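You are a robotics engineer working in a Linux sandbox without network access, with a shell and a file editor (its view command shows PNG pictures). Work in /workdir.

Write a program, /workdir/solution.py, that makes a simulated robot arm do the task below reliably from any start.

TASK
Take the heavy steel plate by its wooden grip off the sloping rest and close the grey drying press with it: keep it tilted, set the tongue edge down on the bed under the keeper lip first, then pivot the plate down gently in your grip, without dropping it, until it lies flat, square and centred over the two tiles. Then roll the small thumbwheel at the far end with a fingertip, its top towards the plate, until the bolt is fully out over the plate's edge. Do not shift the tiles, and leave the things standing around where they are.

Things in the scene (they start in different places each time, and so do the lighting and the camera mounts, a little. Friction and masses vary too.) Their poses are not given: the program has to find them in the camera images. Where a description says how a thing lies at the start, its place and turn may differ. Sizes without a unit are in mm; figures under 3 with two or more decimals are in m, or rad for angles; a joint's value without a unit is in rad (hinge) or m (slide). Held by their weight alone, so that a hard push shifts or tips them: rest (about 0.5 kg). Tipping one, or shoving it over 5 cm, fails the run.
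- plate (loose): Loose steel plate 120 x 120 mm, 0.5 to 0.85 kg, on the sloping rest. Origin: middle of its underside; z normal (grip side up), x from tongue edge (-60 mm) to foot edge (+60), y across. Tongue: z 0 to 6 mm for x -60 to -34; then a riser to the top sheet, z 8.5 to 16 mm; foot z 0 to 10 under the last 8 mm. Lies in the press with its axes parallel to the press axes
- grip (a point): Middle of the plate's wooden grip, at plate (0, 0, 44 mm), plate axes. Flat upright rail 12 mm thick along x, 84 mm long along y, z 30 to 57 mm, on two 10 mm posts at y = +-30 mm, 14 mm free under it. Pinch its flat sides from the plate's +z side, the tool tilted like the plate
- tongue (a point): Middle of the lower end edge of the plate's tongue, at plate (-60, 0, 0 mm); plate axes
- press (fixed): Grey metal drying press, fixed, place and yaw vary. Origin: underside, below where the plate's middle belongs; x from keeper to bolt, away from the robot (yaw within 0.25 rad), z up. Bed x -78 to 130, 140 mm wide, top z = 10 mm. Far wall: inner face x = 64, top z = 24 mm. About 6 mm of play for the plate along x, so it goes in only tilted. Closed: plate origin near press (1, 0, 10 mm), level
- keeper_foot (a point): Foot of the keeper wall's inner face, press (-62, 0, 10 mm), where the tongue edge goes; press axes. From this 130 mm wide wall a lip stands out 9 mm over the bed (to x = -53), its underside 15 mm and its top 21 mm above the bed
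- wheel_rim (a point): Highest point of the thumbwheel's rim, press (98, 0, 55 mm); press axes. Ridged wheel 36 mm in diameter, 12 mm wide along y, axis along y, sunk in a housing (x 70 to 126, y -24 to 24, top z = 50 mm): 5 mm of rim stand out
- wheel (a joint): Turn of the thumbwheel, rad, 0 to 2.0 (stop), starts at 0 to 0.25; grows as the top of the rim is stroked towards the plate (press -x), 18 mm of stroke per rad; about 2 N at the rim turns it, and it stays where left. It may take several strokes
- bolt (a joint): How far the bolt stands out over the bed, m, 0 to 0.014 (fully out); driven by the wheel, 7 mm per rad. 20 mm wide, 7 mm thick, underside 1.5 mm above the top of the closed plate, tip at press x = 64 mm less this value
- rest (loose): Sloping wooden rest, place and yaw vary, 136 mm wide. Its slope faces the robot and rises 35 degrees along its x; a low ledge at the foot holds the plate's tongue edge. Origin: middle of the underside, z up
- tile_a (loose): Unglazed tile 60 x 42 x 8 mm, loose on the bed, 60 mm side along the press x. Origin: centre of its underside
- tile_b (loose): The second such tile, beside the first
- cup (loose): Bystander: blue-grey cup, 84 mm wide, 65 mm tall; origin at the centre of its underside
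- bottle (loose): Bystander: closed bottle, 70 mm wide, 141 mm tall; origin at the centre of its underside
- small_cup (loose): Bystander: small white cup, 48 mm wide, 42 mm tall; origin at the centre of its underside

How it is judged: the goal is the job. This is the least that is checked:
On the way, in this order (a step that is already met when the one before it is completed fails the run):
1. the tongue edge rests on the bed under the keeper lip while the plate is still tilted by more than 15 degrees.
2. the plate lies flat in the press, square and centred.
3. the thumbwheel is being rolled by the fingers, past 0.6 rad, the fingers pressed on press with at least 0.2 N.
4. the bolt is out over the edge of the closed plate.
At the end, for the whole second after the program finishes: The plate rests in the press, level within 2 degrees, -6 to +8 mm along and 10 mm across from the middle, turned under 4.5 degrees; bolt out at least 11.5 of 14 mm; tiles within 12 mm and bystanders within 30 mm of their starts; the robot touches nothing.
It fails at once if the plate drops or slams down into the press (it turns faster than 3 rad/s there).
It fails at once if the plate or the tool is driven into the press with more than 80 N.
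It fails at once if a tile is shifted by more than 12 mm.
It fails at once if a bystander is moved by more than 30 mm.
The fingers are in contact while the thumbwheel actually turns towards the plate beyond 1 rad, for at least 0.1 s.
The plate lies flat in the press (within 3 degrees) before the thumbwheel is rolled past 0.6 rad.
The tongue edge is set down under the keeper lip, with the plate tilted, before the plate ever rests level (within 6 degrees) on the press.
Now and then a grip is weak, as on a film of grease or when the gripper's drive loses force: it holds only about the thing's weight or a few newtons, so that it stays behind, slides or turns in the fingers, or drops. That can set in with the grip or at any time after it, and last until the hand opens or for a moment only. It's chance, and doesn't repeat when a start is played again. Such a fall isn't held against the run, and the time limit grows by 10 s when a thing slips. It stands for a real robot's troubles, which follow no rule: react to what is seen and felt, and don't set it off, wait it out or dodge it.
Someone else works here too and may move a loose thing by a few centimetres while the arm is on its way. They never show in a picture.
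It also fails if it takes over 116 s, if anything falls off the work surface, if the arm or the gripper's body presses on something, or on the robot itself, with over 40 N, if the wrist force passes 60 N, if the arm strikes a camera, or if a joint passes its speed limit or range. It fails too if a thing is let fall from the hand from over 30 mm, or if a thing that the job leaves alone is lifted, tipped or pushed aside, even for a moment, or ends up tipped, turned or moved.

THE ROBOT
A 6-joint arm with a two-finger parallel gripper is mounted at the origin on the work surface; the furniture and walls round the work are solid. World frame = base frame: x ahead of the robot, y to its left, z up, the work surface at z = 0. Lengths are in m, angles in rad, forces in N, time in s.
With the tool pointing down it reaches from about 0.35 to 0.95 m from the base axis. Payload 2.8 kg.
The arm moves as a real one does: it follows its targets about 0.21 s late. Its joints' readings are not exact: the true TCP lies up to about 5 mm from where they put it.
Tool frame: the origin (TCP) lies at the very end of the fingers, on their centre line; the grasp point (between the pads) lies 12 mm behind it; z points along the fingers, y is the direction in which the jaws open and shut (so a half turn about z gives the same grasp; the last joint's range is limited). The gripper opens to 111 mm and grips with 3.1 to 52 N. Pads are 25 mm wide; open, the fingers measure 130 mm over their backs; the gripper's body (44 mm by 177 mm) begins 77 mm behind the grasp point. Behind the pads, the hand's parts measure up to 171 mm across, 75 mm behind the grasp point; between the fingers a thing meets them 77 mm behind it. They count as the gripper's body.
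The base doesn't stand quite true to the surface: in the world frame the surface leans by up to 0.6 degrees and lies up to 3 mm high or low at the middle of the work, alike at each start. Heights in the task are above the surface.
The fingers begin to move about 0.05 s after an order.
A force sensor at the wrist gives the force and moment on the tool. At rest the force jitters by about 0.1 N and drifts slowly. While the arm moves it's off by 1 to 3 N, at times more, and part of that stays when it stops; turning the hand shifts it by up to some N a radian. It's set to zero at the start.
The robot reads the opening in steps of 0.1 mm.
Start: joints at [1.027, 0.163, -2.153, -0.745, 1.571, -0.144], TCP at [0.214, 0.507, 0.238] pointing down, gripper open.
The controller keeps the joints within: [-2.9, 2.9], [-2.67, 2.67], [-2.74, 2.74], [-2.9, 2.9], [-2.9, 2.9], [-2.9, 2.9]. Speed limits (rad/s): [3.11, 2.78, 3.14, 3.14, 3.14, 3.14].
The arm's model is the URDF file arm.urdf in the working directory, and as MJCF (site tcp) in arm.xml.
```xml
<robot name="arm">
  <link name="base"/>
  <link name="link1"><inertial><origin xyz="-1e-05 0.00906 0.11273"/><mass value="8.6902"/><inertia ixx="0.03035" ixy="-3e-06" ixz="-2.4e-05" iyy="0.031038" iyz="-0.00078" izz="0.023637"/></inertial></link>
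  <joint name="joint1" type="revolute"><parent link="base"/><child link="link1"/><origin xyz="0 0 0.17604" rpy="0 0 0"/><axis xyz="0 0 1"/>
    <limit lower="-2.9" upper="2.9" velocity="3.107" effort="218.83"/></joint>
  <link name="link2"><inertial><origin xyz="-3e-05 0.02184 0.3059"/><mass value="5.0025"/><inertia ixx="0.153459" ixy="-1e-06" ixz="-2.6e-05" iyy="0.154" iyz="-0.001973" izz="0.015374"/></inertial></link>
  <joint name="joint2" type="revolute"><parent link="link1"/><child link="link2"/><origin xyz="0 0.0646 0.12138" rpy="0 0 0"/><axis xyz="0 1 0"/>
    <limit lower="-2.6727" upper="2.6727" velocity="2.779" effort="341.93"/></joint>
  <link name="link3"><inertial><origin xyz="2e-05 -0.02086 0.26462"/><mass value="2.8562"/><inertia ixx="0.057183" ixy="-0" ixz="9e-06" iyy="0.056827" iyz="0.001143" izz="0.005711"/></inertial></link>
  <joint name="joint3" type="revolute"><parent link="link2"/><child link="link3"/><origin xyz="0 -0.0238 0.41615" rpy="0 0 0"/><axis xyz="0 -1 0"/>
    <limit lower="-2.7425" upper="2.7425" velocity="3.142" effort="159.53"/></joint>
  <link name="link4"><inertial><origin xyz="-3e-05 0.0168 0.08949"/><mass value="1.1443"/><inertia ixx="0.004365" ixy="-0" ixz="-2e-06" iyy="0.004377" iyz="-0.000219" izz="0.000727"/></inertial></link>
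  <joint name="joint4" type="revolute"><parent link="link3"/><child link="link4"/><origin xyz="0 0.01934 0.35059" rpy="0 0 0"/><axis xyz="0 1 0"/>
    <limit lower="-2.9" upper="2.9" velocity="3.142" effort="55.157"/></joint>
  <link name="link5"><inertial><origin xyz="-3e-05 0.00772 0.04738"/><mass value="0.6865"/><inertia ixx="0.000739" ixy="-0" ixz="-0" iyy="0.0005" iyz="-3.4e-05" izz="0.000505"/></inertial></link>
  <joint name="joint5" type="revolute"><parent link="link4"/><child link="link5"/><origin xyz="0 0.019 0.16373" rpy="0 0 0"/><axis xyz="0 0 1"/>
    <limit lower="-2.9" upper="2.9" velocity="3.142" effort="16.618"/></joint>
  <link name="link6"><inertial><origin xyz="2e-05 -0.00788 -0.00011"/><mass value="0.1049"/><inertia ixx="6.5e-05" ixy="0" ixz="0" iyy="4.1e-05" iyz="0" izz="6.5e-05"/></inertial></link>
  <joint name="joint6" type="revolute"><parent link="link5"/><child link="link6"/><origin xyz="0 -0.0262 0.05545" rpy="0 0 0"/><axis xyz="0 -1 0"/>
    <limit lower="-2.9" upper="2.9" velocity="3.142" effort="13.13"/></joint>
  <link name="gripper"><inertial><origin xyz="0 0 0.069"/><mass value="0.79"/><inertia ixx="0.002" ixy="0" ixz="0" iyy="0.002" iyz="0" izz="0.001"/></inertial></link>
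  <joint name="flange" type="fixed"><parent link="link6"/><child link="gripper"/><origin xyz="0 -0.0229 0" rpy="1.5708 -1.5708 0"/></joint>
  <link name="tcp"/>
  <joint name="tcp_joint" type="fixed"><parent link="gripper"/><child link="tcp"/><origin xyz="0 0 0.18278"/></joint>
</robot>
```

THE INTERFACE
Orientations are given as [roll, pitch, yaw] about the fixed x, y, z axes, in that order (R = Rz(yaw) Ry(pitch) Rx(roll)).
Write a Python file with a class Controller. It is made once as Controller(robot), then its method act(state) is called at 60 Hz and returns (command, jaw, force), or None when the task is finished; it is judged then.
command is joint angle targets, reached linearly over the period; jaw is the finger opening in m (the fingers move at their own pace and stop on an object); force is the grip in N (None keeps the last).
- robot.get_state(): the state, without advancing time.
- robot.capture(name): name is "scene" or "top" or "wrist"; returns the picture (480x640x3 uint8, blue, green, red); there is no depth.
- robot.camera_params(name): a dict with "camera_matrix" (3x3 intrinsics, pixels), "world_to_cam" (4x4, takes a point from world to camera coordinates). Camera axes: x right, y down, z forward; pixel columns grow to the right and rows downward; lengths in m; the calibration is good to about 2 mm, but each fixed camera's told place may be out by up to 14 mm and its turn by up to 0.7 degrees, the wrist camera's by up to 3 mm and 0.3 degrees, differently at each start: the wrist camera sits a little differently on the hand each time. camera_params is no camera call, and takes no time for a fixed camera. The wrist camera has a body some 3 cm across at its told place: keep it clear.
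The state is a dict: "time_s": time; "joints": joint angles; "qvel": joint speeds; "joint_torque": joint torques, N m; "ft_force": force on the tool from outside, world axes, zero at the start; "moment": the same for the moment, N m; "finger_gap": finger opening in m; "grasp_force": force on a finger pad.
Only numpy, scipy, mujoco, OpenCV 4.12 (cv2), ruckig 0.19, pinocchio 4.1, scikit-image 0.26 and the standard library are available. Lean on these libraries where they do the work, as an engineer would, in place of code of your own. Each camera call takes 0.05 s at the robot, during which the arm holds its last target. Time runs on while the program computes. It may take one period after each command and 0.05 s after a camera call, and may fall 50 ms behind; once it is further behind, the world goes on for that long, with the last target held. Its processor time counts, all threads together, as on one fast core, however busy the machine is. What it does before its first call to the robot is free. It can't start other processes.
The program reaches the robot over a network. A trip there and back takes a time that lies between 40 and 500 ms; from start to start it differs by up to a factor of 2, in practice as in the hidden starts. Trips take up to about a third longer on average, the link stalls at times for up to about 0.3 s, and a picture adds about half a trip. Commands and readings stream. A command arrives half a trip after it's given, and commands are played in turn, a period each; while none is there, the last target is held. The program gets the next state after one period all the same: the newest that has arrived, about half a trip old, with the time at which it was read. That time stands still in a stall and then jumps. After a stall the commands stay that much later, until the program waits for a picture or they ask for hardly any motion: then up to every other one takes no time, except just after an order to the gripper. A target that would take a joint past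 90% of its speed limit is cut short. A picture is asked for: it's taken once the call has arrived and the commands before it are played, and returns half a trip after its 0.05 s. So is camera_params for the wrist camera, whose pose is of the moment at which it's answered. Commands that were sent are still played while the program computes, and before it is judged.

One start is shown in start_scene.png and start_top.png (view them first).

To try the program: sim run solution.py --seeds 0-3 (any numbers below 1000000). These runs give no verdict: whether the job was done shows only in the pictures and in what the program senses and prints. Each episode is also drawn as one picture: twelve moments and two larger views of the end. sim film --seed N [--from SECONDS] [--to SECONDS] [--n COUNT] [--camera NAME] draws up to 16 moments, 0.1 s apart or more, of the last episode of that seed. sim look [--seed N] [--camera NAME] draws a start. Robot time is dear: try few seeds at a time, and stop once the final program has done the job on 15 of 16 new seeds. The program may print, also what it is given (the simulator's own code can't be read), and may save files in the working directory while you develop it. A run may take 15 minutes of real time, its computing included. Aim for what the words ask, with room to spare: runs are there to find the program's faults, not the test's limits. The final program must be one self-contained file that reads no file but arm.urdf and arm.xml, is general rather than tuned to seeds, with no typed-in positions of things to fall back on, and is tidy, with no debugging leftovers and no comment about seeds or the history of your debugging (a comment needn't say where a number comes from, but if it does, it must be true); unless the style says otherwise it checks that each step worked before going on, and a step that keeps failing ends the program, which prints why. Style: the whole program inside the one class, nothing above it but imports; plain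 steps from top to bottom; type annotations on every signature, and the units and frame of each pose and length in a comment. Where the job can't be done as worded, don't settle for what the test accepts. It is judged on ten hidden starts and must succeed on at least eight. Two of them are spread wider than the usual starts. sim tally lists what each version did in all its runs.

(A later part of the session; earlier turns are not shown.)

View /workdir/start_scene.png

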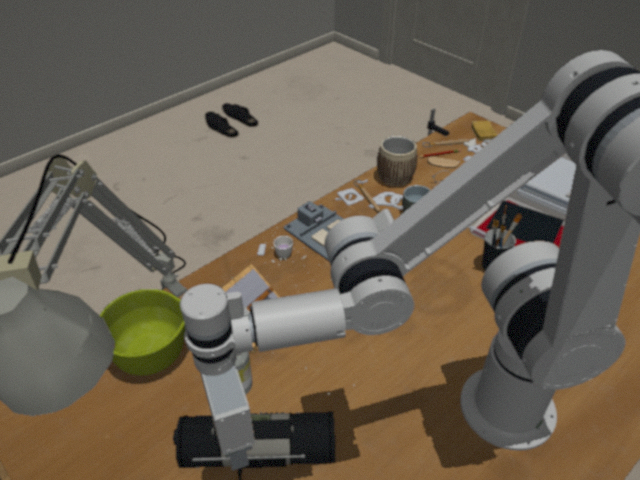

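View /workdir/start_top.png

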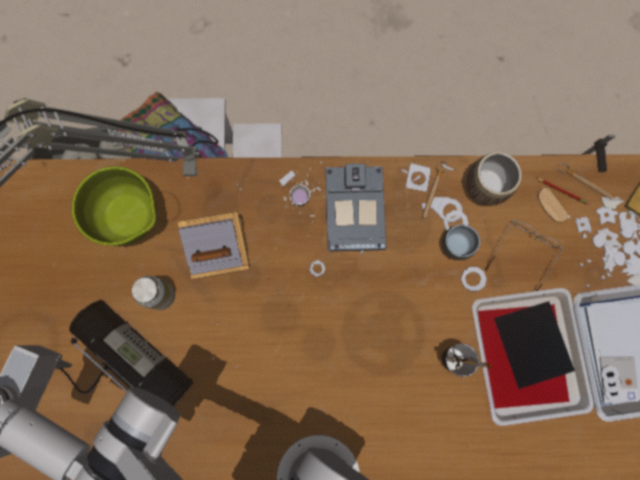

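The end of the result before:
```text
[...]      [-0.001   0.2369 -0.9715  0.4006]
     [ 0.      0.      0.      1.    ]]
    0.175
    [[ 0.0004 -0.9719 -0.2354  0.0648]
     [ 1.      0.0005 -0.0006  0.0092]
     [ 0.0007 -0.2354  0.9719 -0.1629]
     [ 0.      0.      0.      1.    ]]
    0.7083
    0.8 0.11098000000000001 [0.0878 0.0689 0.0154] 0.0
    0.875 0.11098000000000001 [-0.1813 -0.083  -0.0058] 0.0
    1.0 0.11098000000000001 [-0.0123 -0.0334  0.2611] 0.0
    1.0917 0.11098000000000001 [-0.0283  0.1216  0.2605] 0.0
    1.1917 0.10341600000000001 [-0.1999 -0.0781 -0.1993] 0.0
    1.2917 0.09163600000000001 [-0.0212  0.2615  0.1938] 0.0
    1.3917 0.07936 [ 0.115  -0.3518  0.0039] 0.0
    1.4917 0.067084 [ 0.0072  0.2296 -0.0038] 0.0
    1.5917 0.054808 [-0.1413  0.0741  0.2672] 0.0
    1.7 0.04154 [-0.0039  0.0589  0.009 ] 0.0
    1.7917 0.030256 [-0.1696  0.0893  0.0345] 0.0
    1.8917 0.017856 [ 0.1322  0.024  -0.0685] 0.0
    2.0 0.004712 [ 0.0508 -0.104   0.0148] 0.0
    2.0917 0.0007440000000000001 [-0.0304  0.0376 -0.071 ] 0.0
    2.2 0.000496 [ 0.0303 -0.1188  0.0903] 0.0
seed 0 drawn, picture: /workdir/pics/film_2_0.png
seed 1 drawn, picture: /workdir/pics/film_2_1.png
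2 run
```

```bash
cd /workdir; mkdir -p tops; time (for s in $(seq 10 57); do p=$(sim look --seed $s --camera top | awk '{print $2}'); mv $p tops/$s.png; done); python -c "
import cv2,numpy as np
im=[cv2.imread(f'tops/{i}.png')[130:380,100:520] for i in range(10,58)]
cv2.imwrite('m.png',np.vstack([np.hstack(im[i:i+4]) for i in range(0,24,4)]))
cv2.imwrite('m2.png',np.vstack([np.hstack(im[i:i+4]) for i in range(24,48,4)]))"; sim tally
```

View /workdir/m.png

View /workdir/m2.png

```text
version 1, probe.py: 2 runs, on seeds 0-1; peak wrist force 0 N, highest fall 0 mm, largest shift of a thing to be left alone 0 mm
The program as it stands hasn't run.

real	2m0.329s
user	0m1.393s
sys	0m0.325s
```

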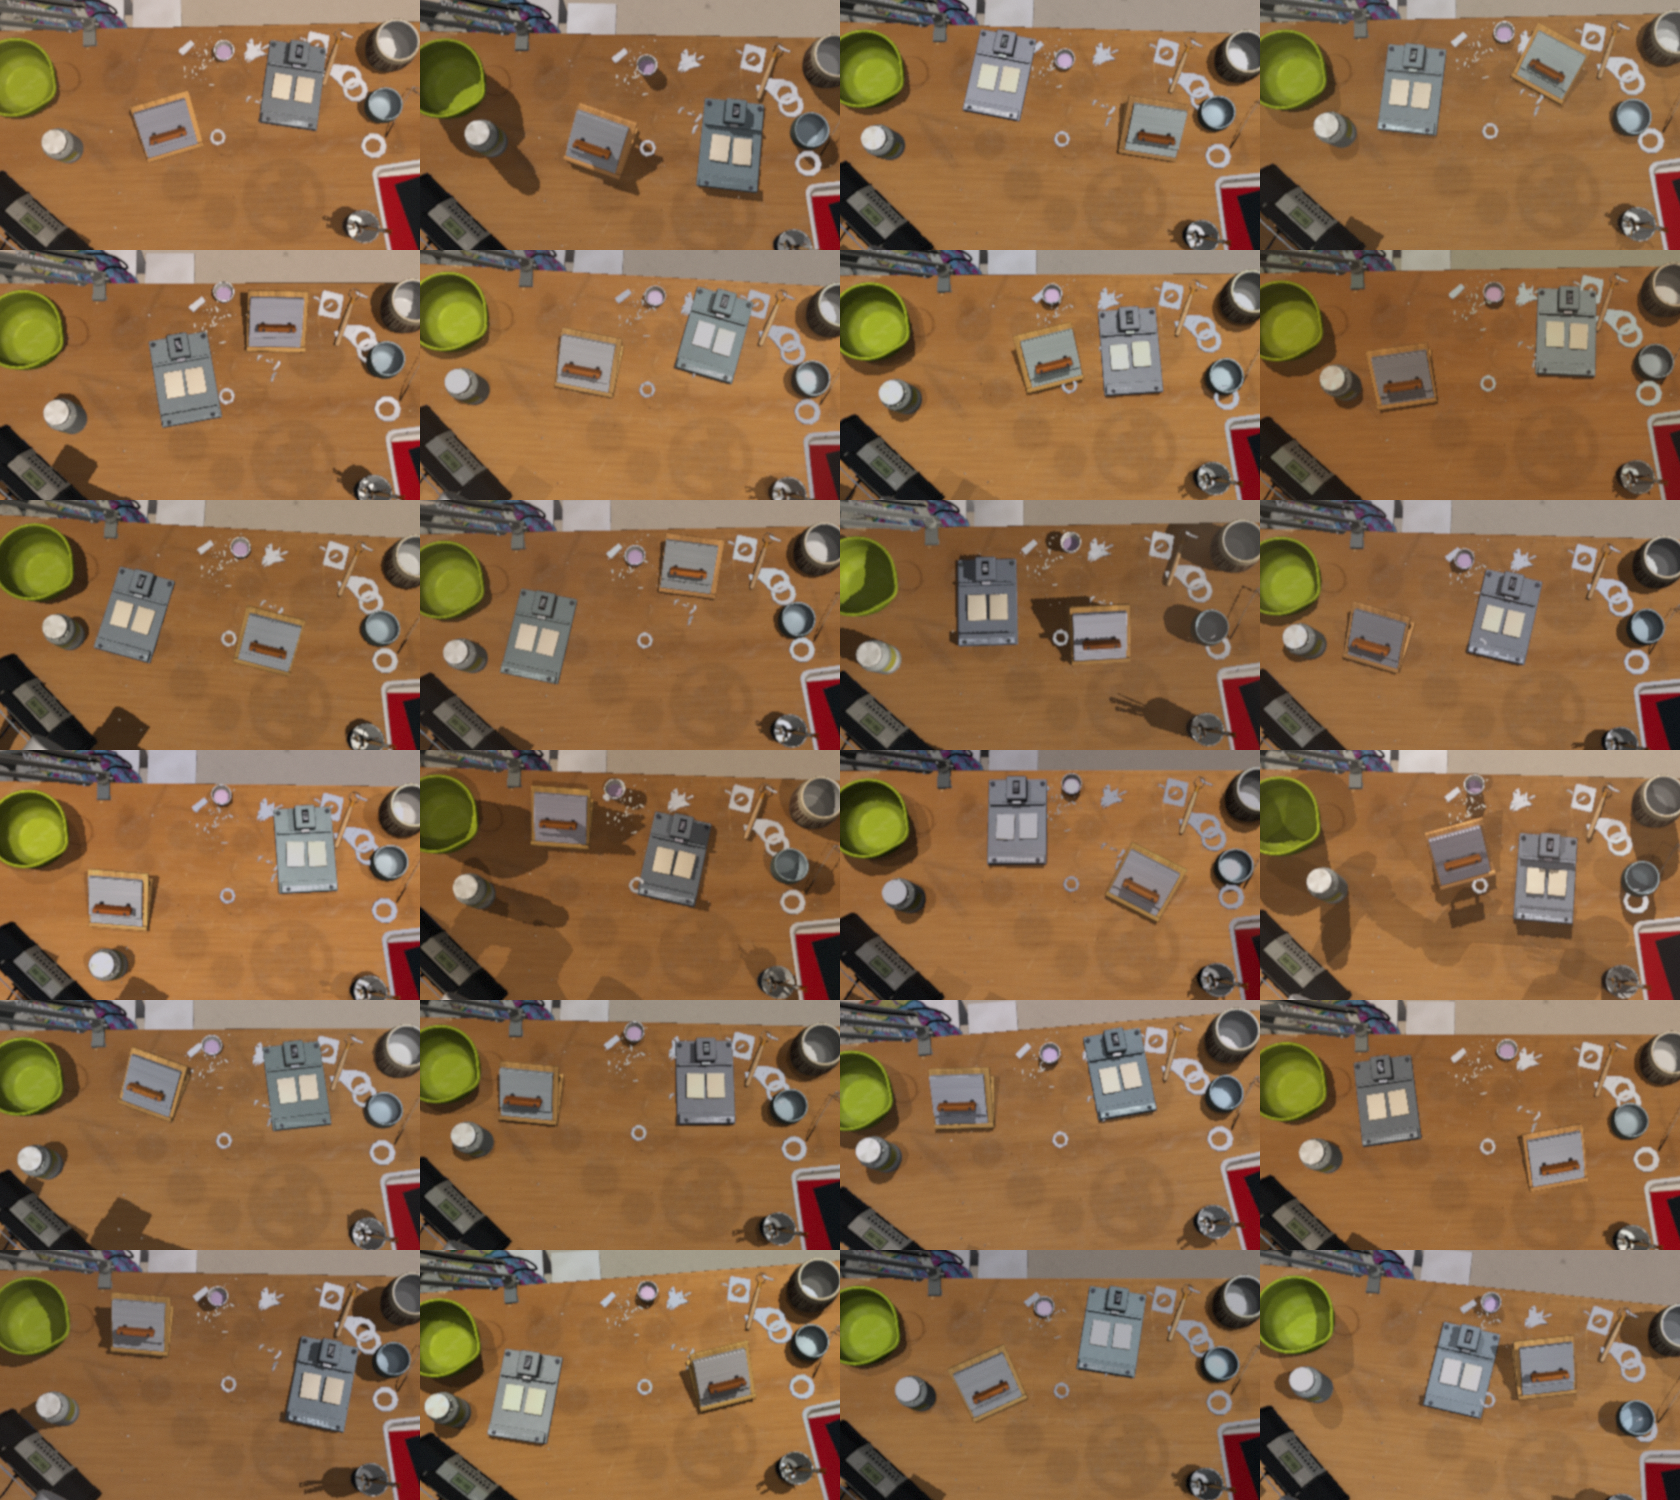

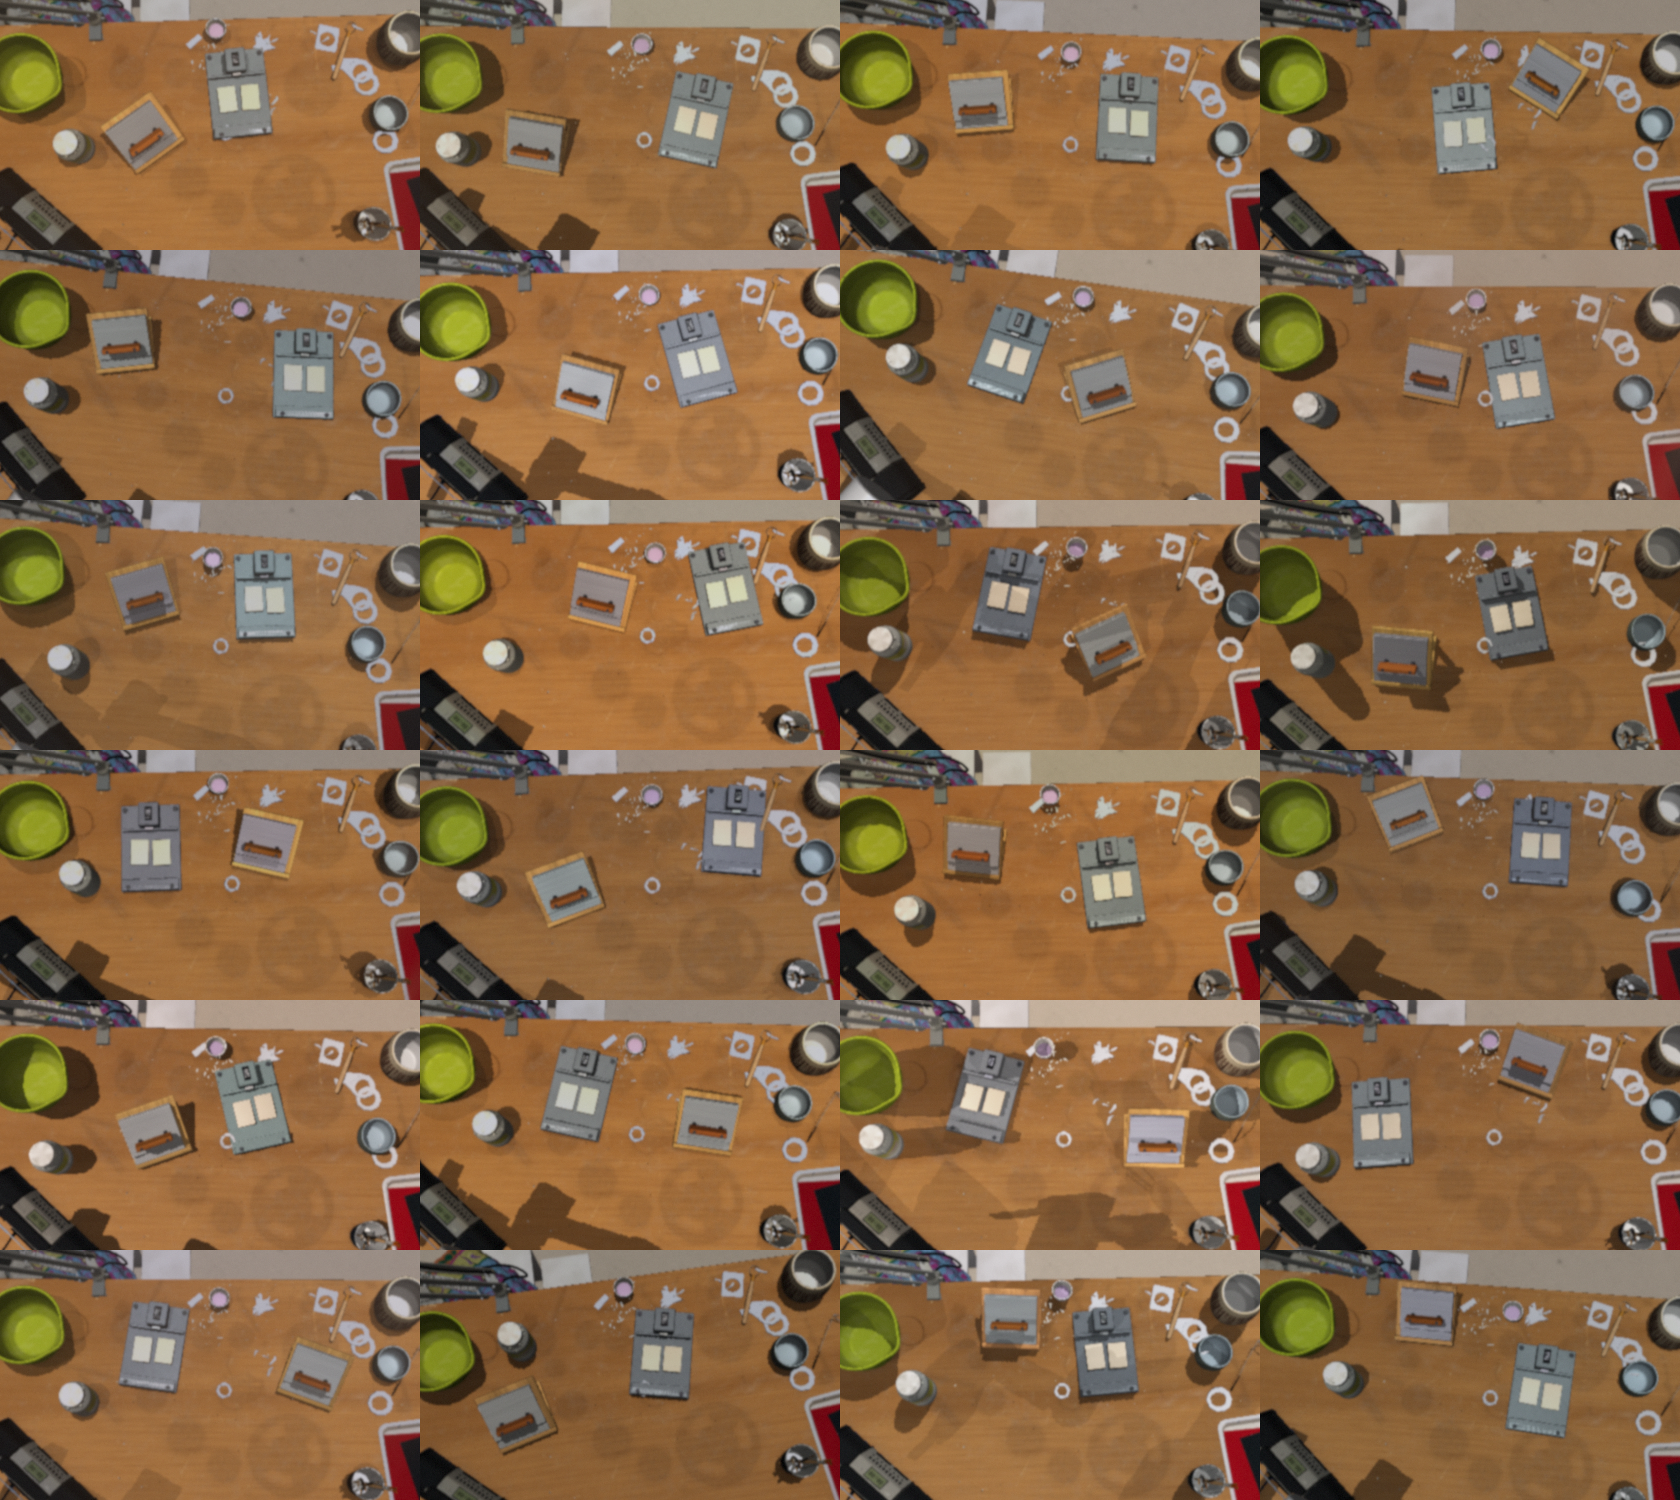

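```bash
cd /workdir; cat > coarse.py <<'E'
import numpy as np, cv2, time
from scipy.spatial.transform import Rotation as Ro
K=np.array([[591.15,0,322.6],[0,591.15,235.9],[0,0,1]])
C=np.array([[-0.0031,-0.9827,0.1853,0.3063],[-1,0.0024,-0.0041,0.0225],[0.0036,-0.1853,-0.9827,1.3806],[0,0,0,1]])
def pose(p,yaw=0,tilt=0):
    T=np.eye(4);T[:3,:3]=Ro.from_euler('ZY',[yaw,-tilt]).as_matrix();T[:3,3]=p;return T
def proj(P,pts):
    h=pts@P[:,:3].T+P[:,3];return h[:,:2]/h[:,2:]
def rect(x0,x1,y,z): return np.array([[x0,-y,z],[x1,-y,z],[x1,y,z],[x0,y,z]])*1e-3
def search(img,P,z,tilt,yaws,patches):
    c=.004;x0,y0=.25,-.55;n=(175,275)
    H=P@np.array([[0,c,x0],[c,0,y0],[0,0,z],[0,0,1]])
    s=cv2.cvtColor(cv2.GaussianBlur(img,(3,3),0),cv2.COLOR_BGR2HSV)[...,1].astype(np.float32)/255
    g=cv2.warpPerspective(np.clip((.55-s)/.2,0,1),H,n[::-1],flags=cv2.INTER_LINEAR|cv2.WARP_INVERSE_MAP)
    Hi=np.linalg.inv(H)@P
    best=(-9,None);mid=np.array([.6,0,z]);o=proj(Hi,mid[None])
    for yaw in yaws:
        T=pose(mid,yaw,tilt);lab=np.zeros((81,81),np.uint8)
        for i,(r,w) in enumerate(patches):
            cv2.fillConvexPoly(lab,np.round((proj(Hi@T,r)-o+40)*16).astype(np.int32),i+1,shift=4)
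        k=sum(w*(lab==i+1)/(lab==i+1).sum() for i,(r,w) in enumerate(patches)).astype(np.float32)
        _,v,_,(u,w)=cv2.minMaxLoc(cv2.filter2D(g,-1,k))
        if v>best[0]: best=(v,pose([x0+c*w,y0+c*u,z],yaw,tilt))
    return best
def find(img,P):
    a=search(img,P,0,0,np.arange(-.4,.41,.05),[(rect(-98,150,90,10),-1),(rect(-78,130,70,10),1)])
    b=search(img,P,.05,np.radians(35),np.arange(-.9,.91,.06),[(rect(-75,75,75,10),-.5),(rect(-60,60,60,12),1),(rect(-6,6,42,50),-.5)])
    return a,b
if __name__=='__main__':
    P=K@np.linalg.inv(C)[:3];out=[]
    for i in range(10,58):
        im=cv2.imread(f'tops/{i}.png');t=time.time();a,b=find(im,P)
        print(i,round(a[0],2),round(b[0],2),a[1][:2,3],b[1][:2,3],round(time.time()-t,3))
        for T,r in((a[1],rect(-78,130,70,10)),(b[1],rect(-60,60,60,12)),(b[1],rect(-6,6,42,57))):
            cv2.polylines(im,[proj(P@T,r).round().astype(np.int32)],True,(0,255,0))
        out.append(im[130:330,150:480])
    cv2.imwrite('m.png',np.vstack([np.hstack(out[i:i+6]) for i in range(0,48,6)]))
E
python coarse.py
```

View /workdir/m.png

```text
10 0.77 0.83 [ 0.594 -0.15 ] [0.51 0.15] 0.121
11 0.89 0.85 [ 0.446 -0.186] [0.478 0.122] 0.109
12 0.82 0.81 [0.614 0.174] [ 0.502 -0.194] 0.116
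13 0.9 0.76 [0.582 0.19 ] [ 0.658 -0.146] 0.112
14 0.88 0.84 [0.486 0.102] [ 0.642 -0.106] 0.112
15 0.75 0.82 [ 0.594 -0.146] [0.542 0.15 ] 0.103
16 0.85 0.84 [ 0.55  -0.146] [0.558 0.046] 0.103
17 0.77 0.84 [ 0.598 -0.182] [0.51  0.202] 0.102
18 0.94 0.82 [0.522 0.234] [ 0.474 -0.09 ] 0.1
19 0.95 0.86 [0.47  0.266] [ 0.654 -0.09 ] 0.1
20 0.91 0.81 [0.55  0.198] [ 0.49  -0.066] 0.101
21 0.88 0.77 [ 0.514 -0.03 ] [0.486 0.262] 0.102
22 0.72 0.77 [ 0.558 -0.178] [0.454 0.262] 0.102
23 0.87 0.83 [ 0.534 -0.054] [0.65 0.21] 0.103
24 0.91 0.81 [0.626 0.126] [ 0.498 -0.17 ] 0.1
25 0.91 0.83 [ 0.486 -0.13 ] [0.562 0.07 ] 0.117
26 0.73 0.83 [ 0.59  -0.162] [0.61  0.182] 0.115
27 0.82 0.82 [ 0.598 -0.13 ] [0.59  0.286] 0.116
28 0.81 0.8 [ 0.618 -0.122] [0.578 0.258] 0.115
29 0.93 0.8 [0.554 0.242] [ 0.438 -0.15 ] 0.122
30 0.87 0.83 [ 0.474 -0.21 ] [0.634 0.214] 0.105
31 0.95 0.82 [0.446 0.298] [ 0.51  -0.162] 0.113
32 0.86 0.82 [ 0.598 -0.098] [0.494 0.19 ] 0.115
33 0.87 0.83 [0.51  0.074] [ 0.53 -0.13] 0.106
34 0.82 0.82 [ 0.57  -0.022] [0.494 0.206] 0.108
35 0.92 0.78 [ 0.51  -0.102] [0.47  0.266] 0.123
36 0.9 0.85 [ 0.51  -0.134] [0.57 0.21] 0.142
37 0.93 0.81 [0.49  0.058] [ 0.626 -0.134] 0.116
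38 0.85 0.81 [ 0.494 -0.17 ] [0.594 0.25 ] 0.106
39 0.95 0.81 [ 0.534 -0.118] [0.478 0.15 ] 0.105
40 0.9 0.81 [0.55 0.15] [ 0.49  -0.074] 0.102
41 0.91 0.82 [ 0.482 -0.07 ] [0.522 0.134] 0.101
42 0.89 0.84 [ 0.566 -0.082] [0.59  0.202] 0.101
43 0.74 0.83 [ 0.582 -0.186] [0.582 0.118] 0.101
44 0.89 0.82 [0.57 0.15] [ 0.47  -0.082] 0.101
45 0.82 0.81 [ 0.526 -0.054] [0.438 0.206] 0.101
46 0.93 0.86 [0.562 0.186] [ 0.59  -0.078] 0.1
47 0.73 0.83 [ 0.602 -0.198] [0.482 0.194] 0.101
48 0.92 0.83 [ 0.478 -0.102] [0.578 0.222] 0.1
49 0.9 0.75 [ 0.574 -0.118] [0.662 0.198] 0.101
50 0.81 0.83 [ 0.542 -0.058] [0.494 0.182] 0.1
51 0.92 0.84 [0.57  0.174] [ 0.518 -0.134] 0.106
52 0.91 0.82 [0.566 0.21 ] [ 0.482 -0.194] 0.103
53 0.95 0.8 [0.502 0.254] [ 0.67  -0.102] 0.102
54 0.88 0.82 [0.562 0.186] [ 0.518 -0.19 ] 0.101
55 0.9 0.81 [ 0.546 -0.026] [0.422 0.31 ] 0.101
56 0.88 0.84 [ 0.55  -0.086] [0.65  0.138] 0.101
57 0.94 0.79 [ 0.458 -0.114] [0.662 0.15 ] 0.109
```

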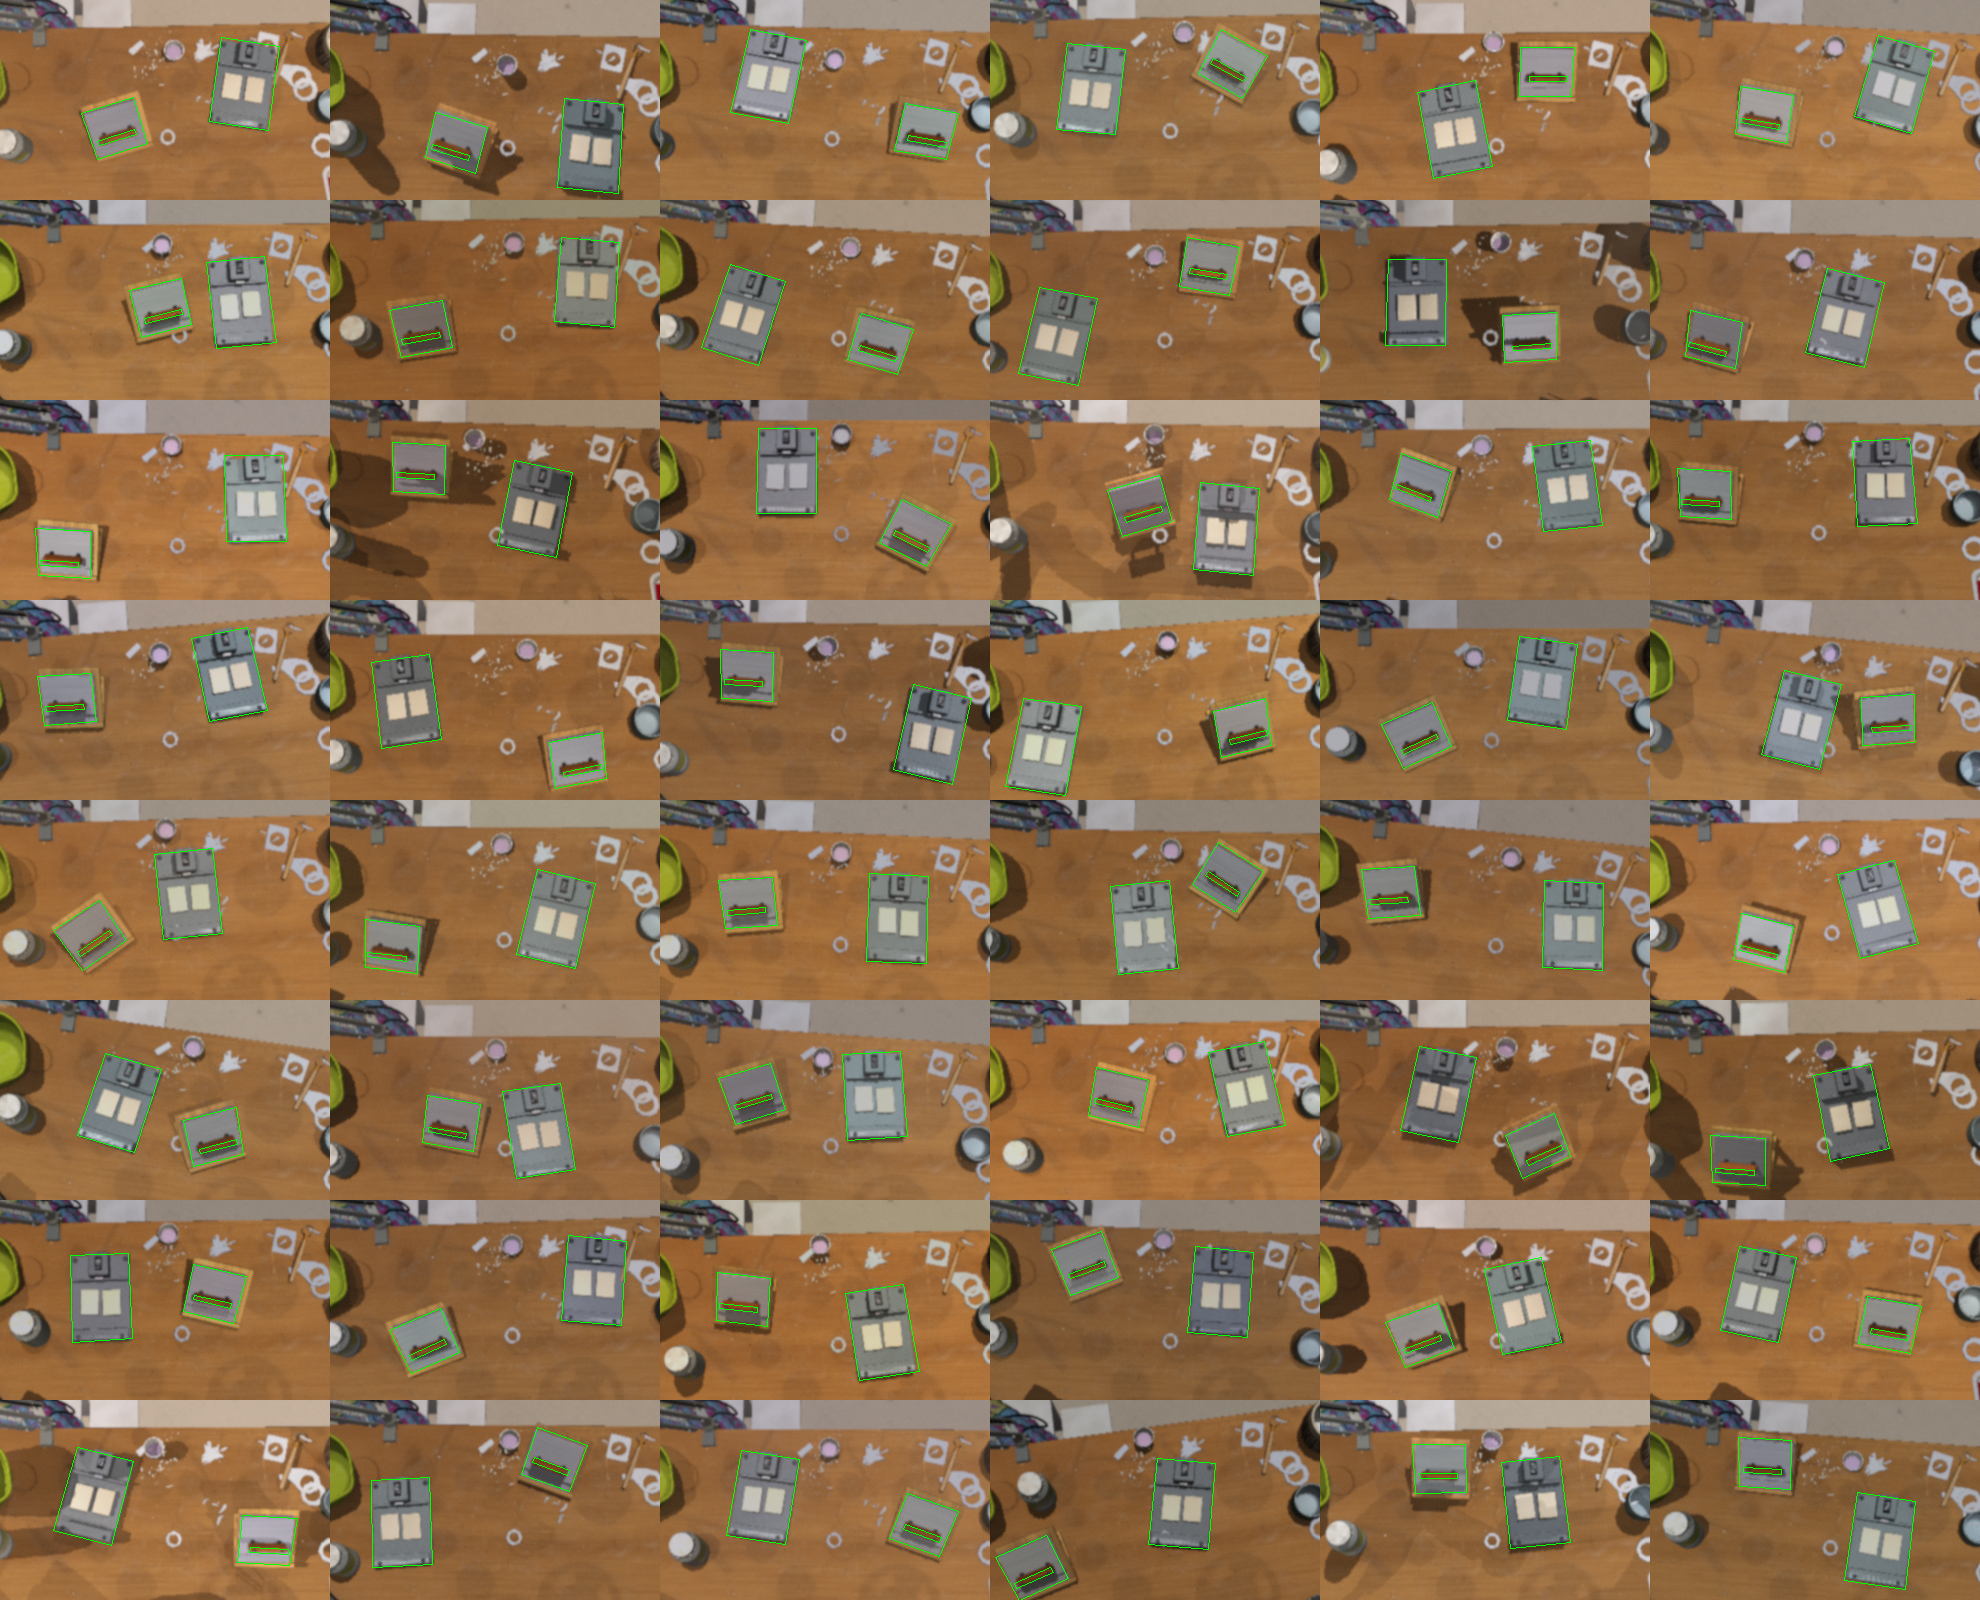

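```bash
cd /workdir; (sed '/^if __name__/,$d' coarse.py; cat <<'E'
import mujoco,pickle
from scipy.spatial.transform import Slerp
class Controller:
    def __init__(s,robot):
        np.set_printoptions(precision=4,suppress=True)
        s.r=robot;s.m=mujoco.MjModel.from_xml_path('arm.xml');s.d=mujoco.MjData(s.m)
        s.st=robot.get_state();s.q=np.array(s.st['joints']);s.jaw=.111;s.g=s.run();s.shots=[];s.log=[]
    def fk(s,q):
        s.d.qpos[:]=q;mujoco.mj_kinematics(s.m,s.d);mujoco.mj_comPos(s.m,s.d)
        T=np.eye(4);T[:3,:3]=s.d.site_xmat[0].reshape(3,3);T[:3,3]=s.d.site_xpos[0];return T
    def ik(s,T,q):
        q=q.copy();J=np.zeros((6,6))
        for i in range(40):
            A=s.fk(q);e=np.r_[T[:3,3]-A[:3,3],Ro.from_matrix(T[:3,:3]@A[:3,:3].T).as_rotvec()]
            if np.abs(e).max()<1e-6:break
            mujoco.mj_jacSite(s.m,s.d,J[:3],J[3:],0);dq=np.linalg.solve(J,e);q+=dq*min(1,.4/np.abs(dq).max())
        return q
    def move(s,T,dur):
        q0=s.q.copy();q1=s.ik(T,q0);n=int(max(dur,np.abs(q1-q0).max()/1.1)*60)
        for i in range(1,n+1):
            u=i/n;s.q=q0+(q1-q0)*u**3*(10-15*u+6*u*u);yield
    def wait(s,t):
        for i in range(int(t*60)):yield
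    def shot(s,name):
        yield from s.wait(.6)
        im=s.r.capture('wrist');st=s.r.get_state();p=s.r.camera_params('wrist')
        s.shots.append(dict(name=name,im=im,T=s.fk(st['joints']),Tc=s.fk(s.q),p=p,gap=st['finger_gap']))
        print(name,st['time_s'],s.q,(s.fk(st['joints'])-s.fk(s.q))[:3,3]*1e3,st['ft_force'],st['moment'])
    def run(s):
        p=s.r.camera_params('top');im=s.r.capture('top');P=p['camera_matrix']@p['world_to_cam'][:3]
        (_,A),(_,B)=find(im,P)
        def tool(F,p,turn):
            T=np.eye(4);T[:3,:3]=Ro.from_euler('ZX',[turn,np.pi]).as_matrix();T[:3,3]=p;return F@T
        T=s.fk(s.q);T[2,3]+=.08;yield from s.move(T,.6)
        h=np.pi/2
        yield from s.move(tool(A,[.025,0,.2],h),2);yield from s.shot('press')
        yield from s.move(tool(A,[.025,0,.11],h),1);yield from s.shot('press')
        yield from s.move(tool(A,[.025,0,.13],0),1);yield from s.shot('press')
        s.jaw=0
        yield from s.move(tool(A,[.098,0,.10],0),1);yield from s.shot('press')
        s.jaw=.111
        yield from s.move(tool(A,[.025,0,.2],-h),1);yield from s.shot('press')
        yield from s.move(tool(B,[0,0,.2],-h),2);yield from s.shot('plate')
        yield from s.move(tool(B,[0,0,.2],h),2);yield from s.shot('plate')
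        yield from s.move(tool(B,[0,0,.11],h),1);yield from s.shot('plate')
        pickle.dump(dict(A=A,B=B,top=im,P=P,shots=s.shots,log=s.log),open('d/c_%d.pkl'%(A[0,3]*1e3),'wb'))
    def act(s,st):
        s.st=st;s.log.append(np.r_[st['time_s'],s.q,st['joints'],st['ft_force'],st['moment']])
        try:next(s.g)
        except StopIteration:return None
        return s.q,s.jaw,30
E
) > probe2.py; time sim run probe2.py --seeds 1-3; ls d
```

```text
seed 1: stopped at 17.73 s: the arm or the gripper's body pressed on something with over 40 N (17.73 s, 0.06 s of it while the program computed)
  peaks (forces smoothed over 0.04 s; joint_speed as a share of its limit): {'wrist_N': 3.86, 'joint_speed': 0.63}
  printed:
    press 4.2 [ 0.3935  0.2405 -2.208  -0.8778  1.5708 -0.9773] [0.0022 0.0454 0.0661] [ 0.2763  0.5286 -0.1433] [ 0.0059  0.0025 -0.0022]
    press 6.7 [ 0.3935  0.4784 -2.2786 -1.1862  1.5708 -0.9773] [0.0691 0.0328 0.13  ] [ 0.3325  0.3308 -0.0053] [ 0.0002 -0.0091  0.0082]
    press 9.6083 [ 0.3935  0.4208 -2.2688 -1.1188  1.5708  0.5935] [-0.1014 -0.0184 -0.1479] [-2.3807  0.37    0.0378] [ 0.0076  0.014  -0.0044]
    press 12.1 [ 0.3256  0.5737 -2.1138 -1.1167  1.5708  0.5256] [0.0365 0.0744 0.1431] [-2.3006  0.1444 -0.1969] [ 0.0079  0.006  -0.0166]
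    press 15.0833 [ 0.3935  0.2405 -2.208  -0.8777  1.5708  2.1643] [ 0.1043  0.0371 -0.0218] [-2.3554  2.5799  0.0967] [ 0.0173  0.0108 -0.0518]
seed 2: ran (30.99 s, 0.07 s of it while the program computed)
  peaks (forces smoothed over 0.04 s; joint_speed as a share of its limit): {'wrist_N': 1.76, 'joint_speed': 0.62}
  printed:
    press 4.6333 [-0.4371  0.3512 -2.0394 -0.8198  1.5708 -1.8079] [0.0329 0.0502 0.0625] [0.3753 0.1677 0.1692] [-0.0127 -0.008   0.0026]
    press 7.5667 [-0.4371  0.5522 -2.1023 -1.0838  1.5708 -1.8079] [ 0.034  -0.0233  0.0938] [-0.2113  0.2225  0.2271] [-0.0022 -0.0078  0.0067]
    press 10.9583 [-0.4371  0.5039 -2.0937 -1.0268  1.5708 -0.2371] [-0.0558  0.0455 -0.1046] [-0.6    -0.7165 -0.22  ] [-0.0013 -0.009  -0.0125]
    press 13.9 [-0.4117  0.6738 -1.8748 -0.9779  1.5708 -0.2117] [ 0.0123 -0.0128  0.0812] [-0.5285 -0.3707 -0.1432] [-0.0077  0.0015 -0.0147]
    press 17.2333 [-0.4371  0.3512 -2.0394 -0.8198  1.5708  1.3337] [ 0.0474 -0.0033 -0.0541] [-1.2042  0.3582 -0.1604] [-0.0068 -0.0156 -0.0001]
    plate 21.1583 [ 0.5601  0.5734 -2.4476 -1.9487  1.2018  2.1559] [ 0.0716 -0.0946  0.0358] [-1.2077  0.5516 -0.6038] [0.038  0.3684 0.0058]
    plate 25.9667 [ 0.5601  0.5734 -2.4475 -1.9487  1.2018  5.2975] [0.0092 0.0101 0.0088] [-1.2832  0.7025  0.0296] [ 0.0343  0.3833 -0.0007]
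    plate 28.9333 [ 0.495   0.851  -2.3097 -2.1094  1.2335  5.2369] [-12.2049   3.178   21.476 ] [-1.1168  0.9112 -0.3533] [0.0292 0.3906 0.0093]
seed 3: ran (30.89 s)
  peaks (forces smoothed over 0.04 s; joint_speed as a share of its limit): {'wrist_N': 0.83, 'joint_speed': 0.65}
  printed:
    press 4.55 [ 0.2415  0.309  -2.1058 -0.844   1.5708 -1.3793] [0.004  0.0425 0.0375] [-0.4357  0.0884 -0.0277] [-0.0018 -0.0002  0.001 ]
    press 7.525 [ 0.2415  0.5229 -2.1712 -1.1234  1.5708 -1.3793] [0.0417 0.0154 0.0801] [-0.3402 -0.1863 -0.3688] [-0.0083  0.0146  0.0022]
    press 10.875 [ 0.2415  0.4713 -2.1622 -1.0628  1.5708  0.1915] [-0.0598 -0.0024 -0.0956] [-0.0299 -0.7635 -0.4643] [-0.0103  0.0019 -0.0034]
    press 13.85 [ 0.2201  0.6381 -1.9585 -1.0258  1.5708  0.1701] [0.0118 0.0257 0.0934] [-0.0321 -0.7884 -0.2339] [-0.0182 -0.0036 -0.0046]
    press 17.2 [ 0.2415  0.309  -2.1058 -0.8439  1.5708  1.7623] [ 0.0769  0.0307 -0.0338] [-0.4372 -0.6328 -0.1444] [-0.0173  0.0038 -0.0066]
    plate 21.1417 [-0.755   0.4621 -2.7205 -2.0059  2.0505  0.7334] [0.0116 0.0286 0.0102] [-0.2699 -0.7454 -0.2855] [-0.0839  0.3881 -0.0157]
    plate 25.9083 [-0.755   0.4621 -2.7205 -2.0059  2.0505 -2.4082] [0.0124 0.0016 0.0383] [-0.0766  0.1995 -0.046 ] [-0.0738  0.3789  0.0081]
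    plate 28.8333 [-0.6536  0.8429 -2.5721 -2.2841  2.0094 -2.3048] [ 0.0077 -0.0291  0.1135] [-0.2019  0.2716 -0.2919] [-0.0716  0.375   0.004 ]
seed 1 drawn, picture: /workdir/pics/film_5_1.png
seed 2 drawn, picture: /workdir/pics/film_5_2.png
seed 3 drawn, picture: /workdir/pics/film_5_3.png
3 run
c_518.pkl
c_554.pkl

real	0m30.299s
user	0m0.024s
sys	0m0.008s
```

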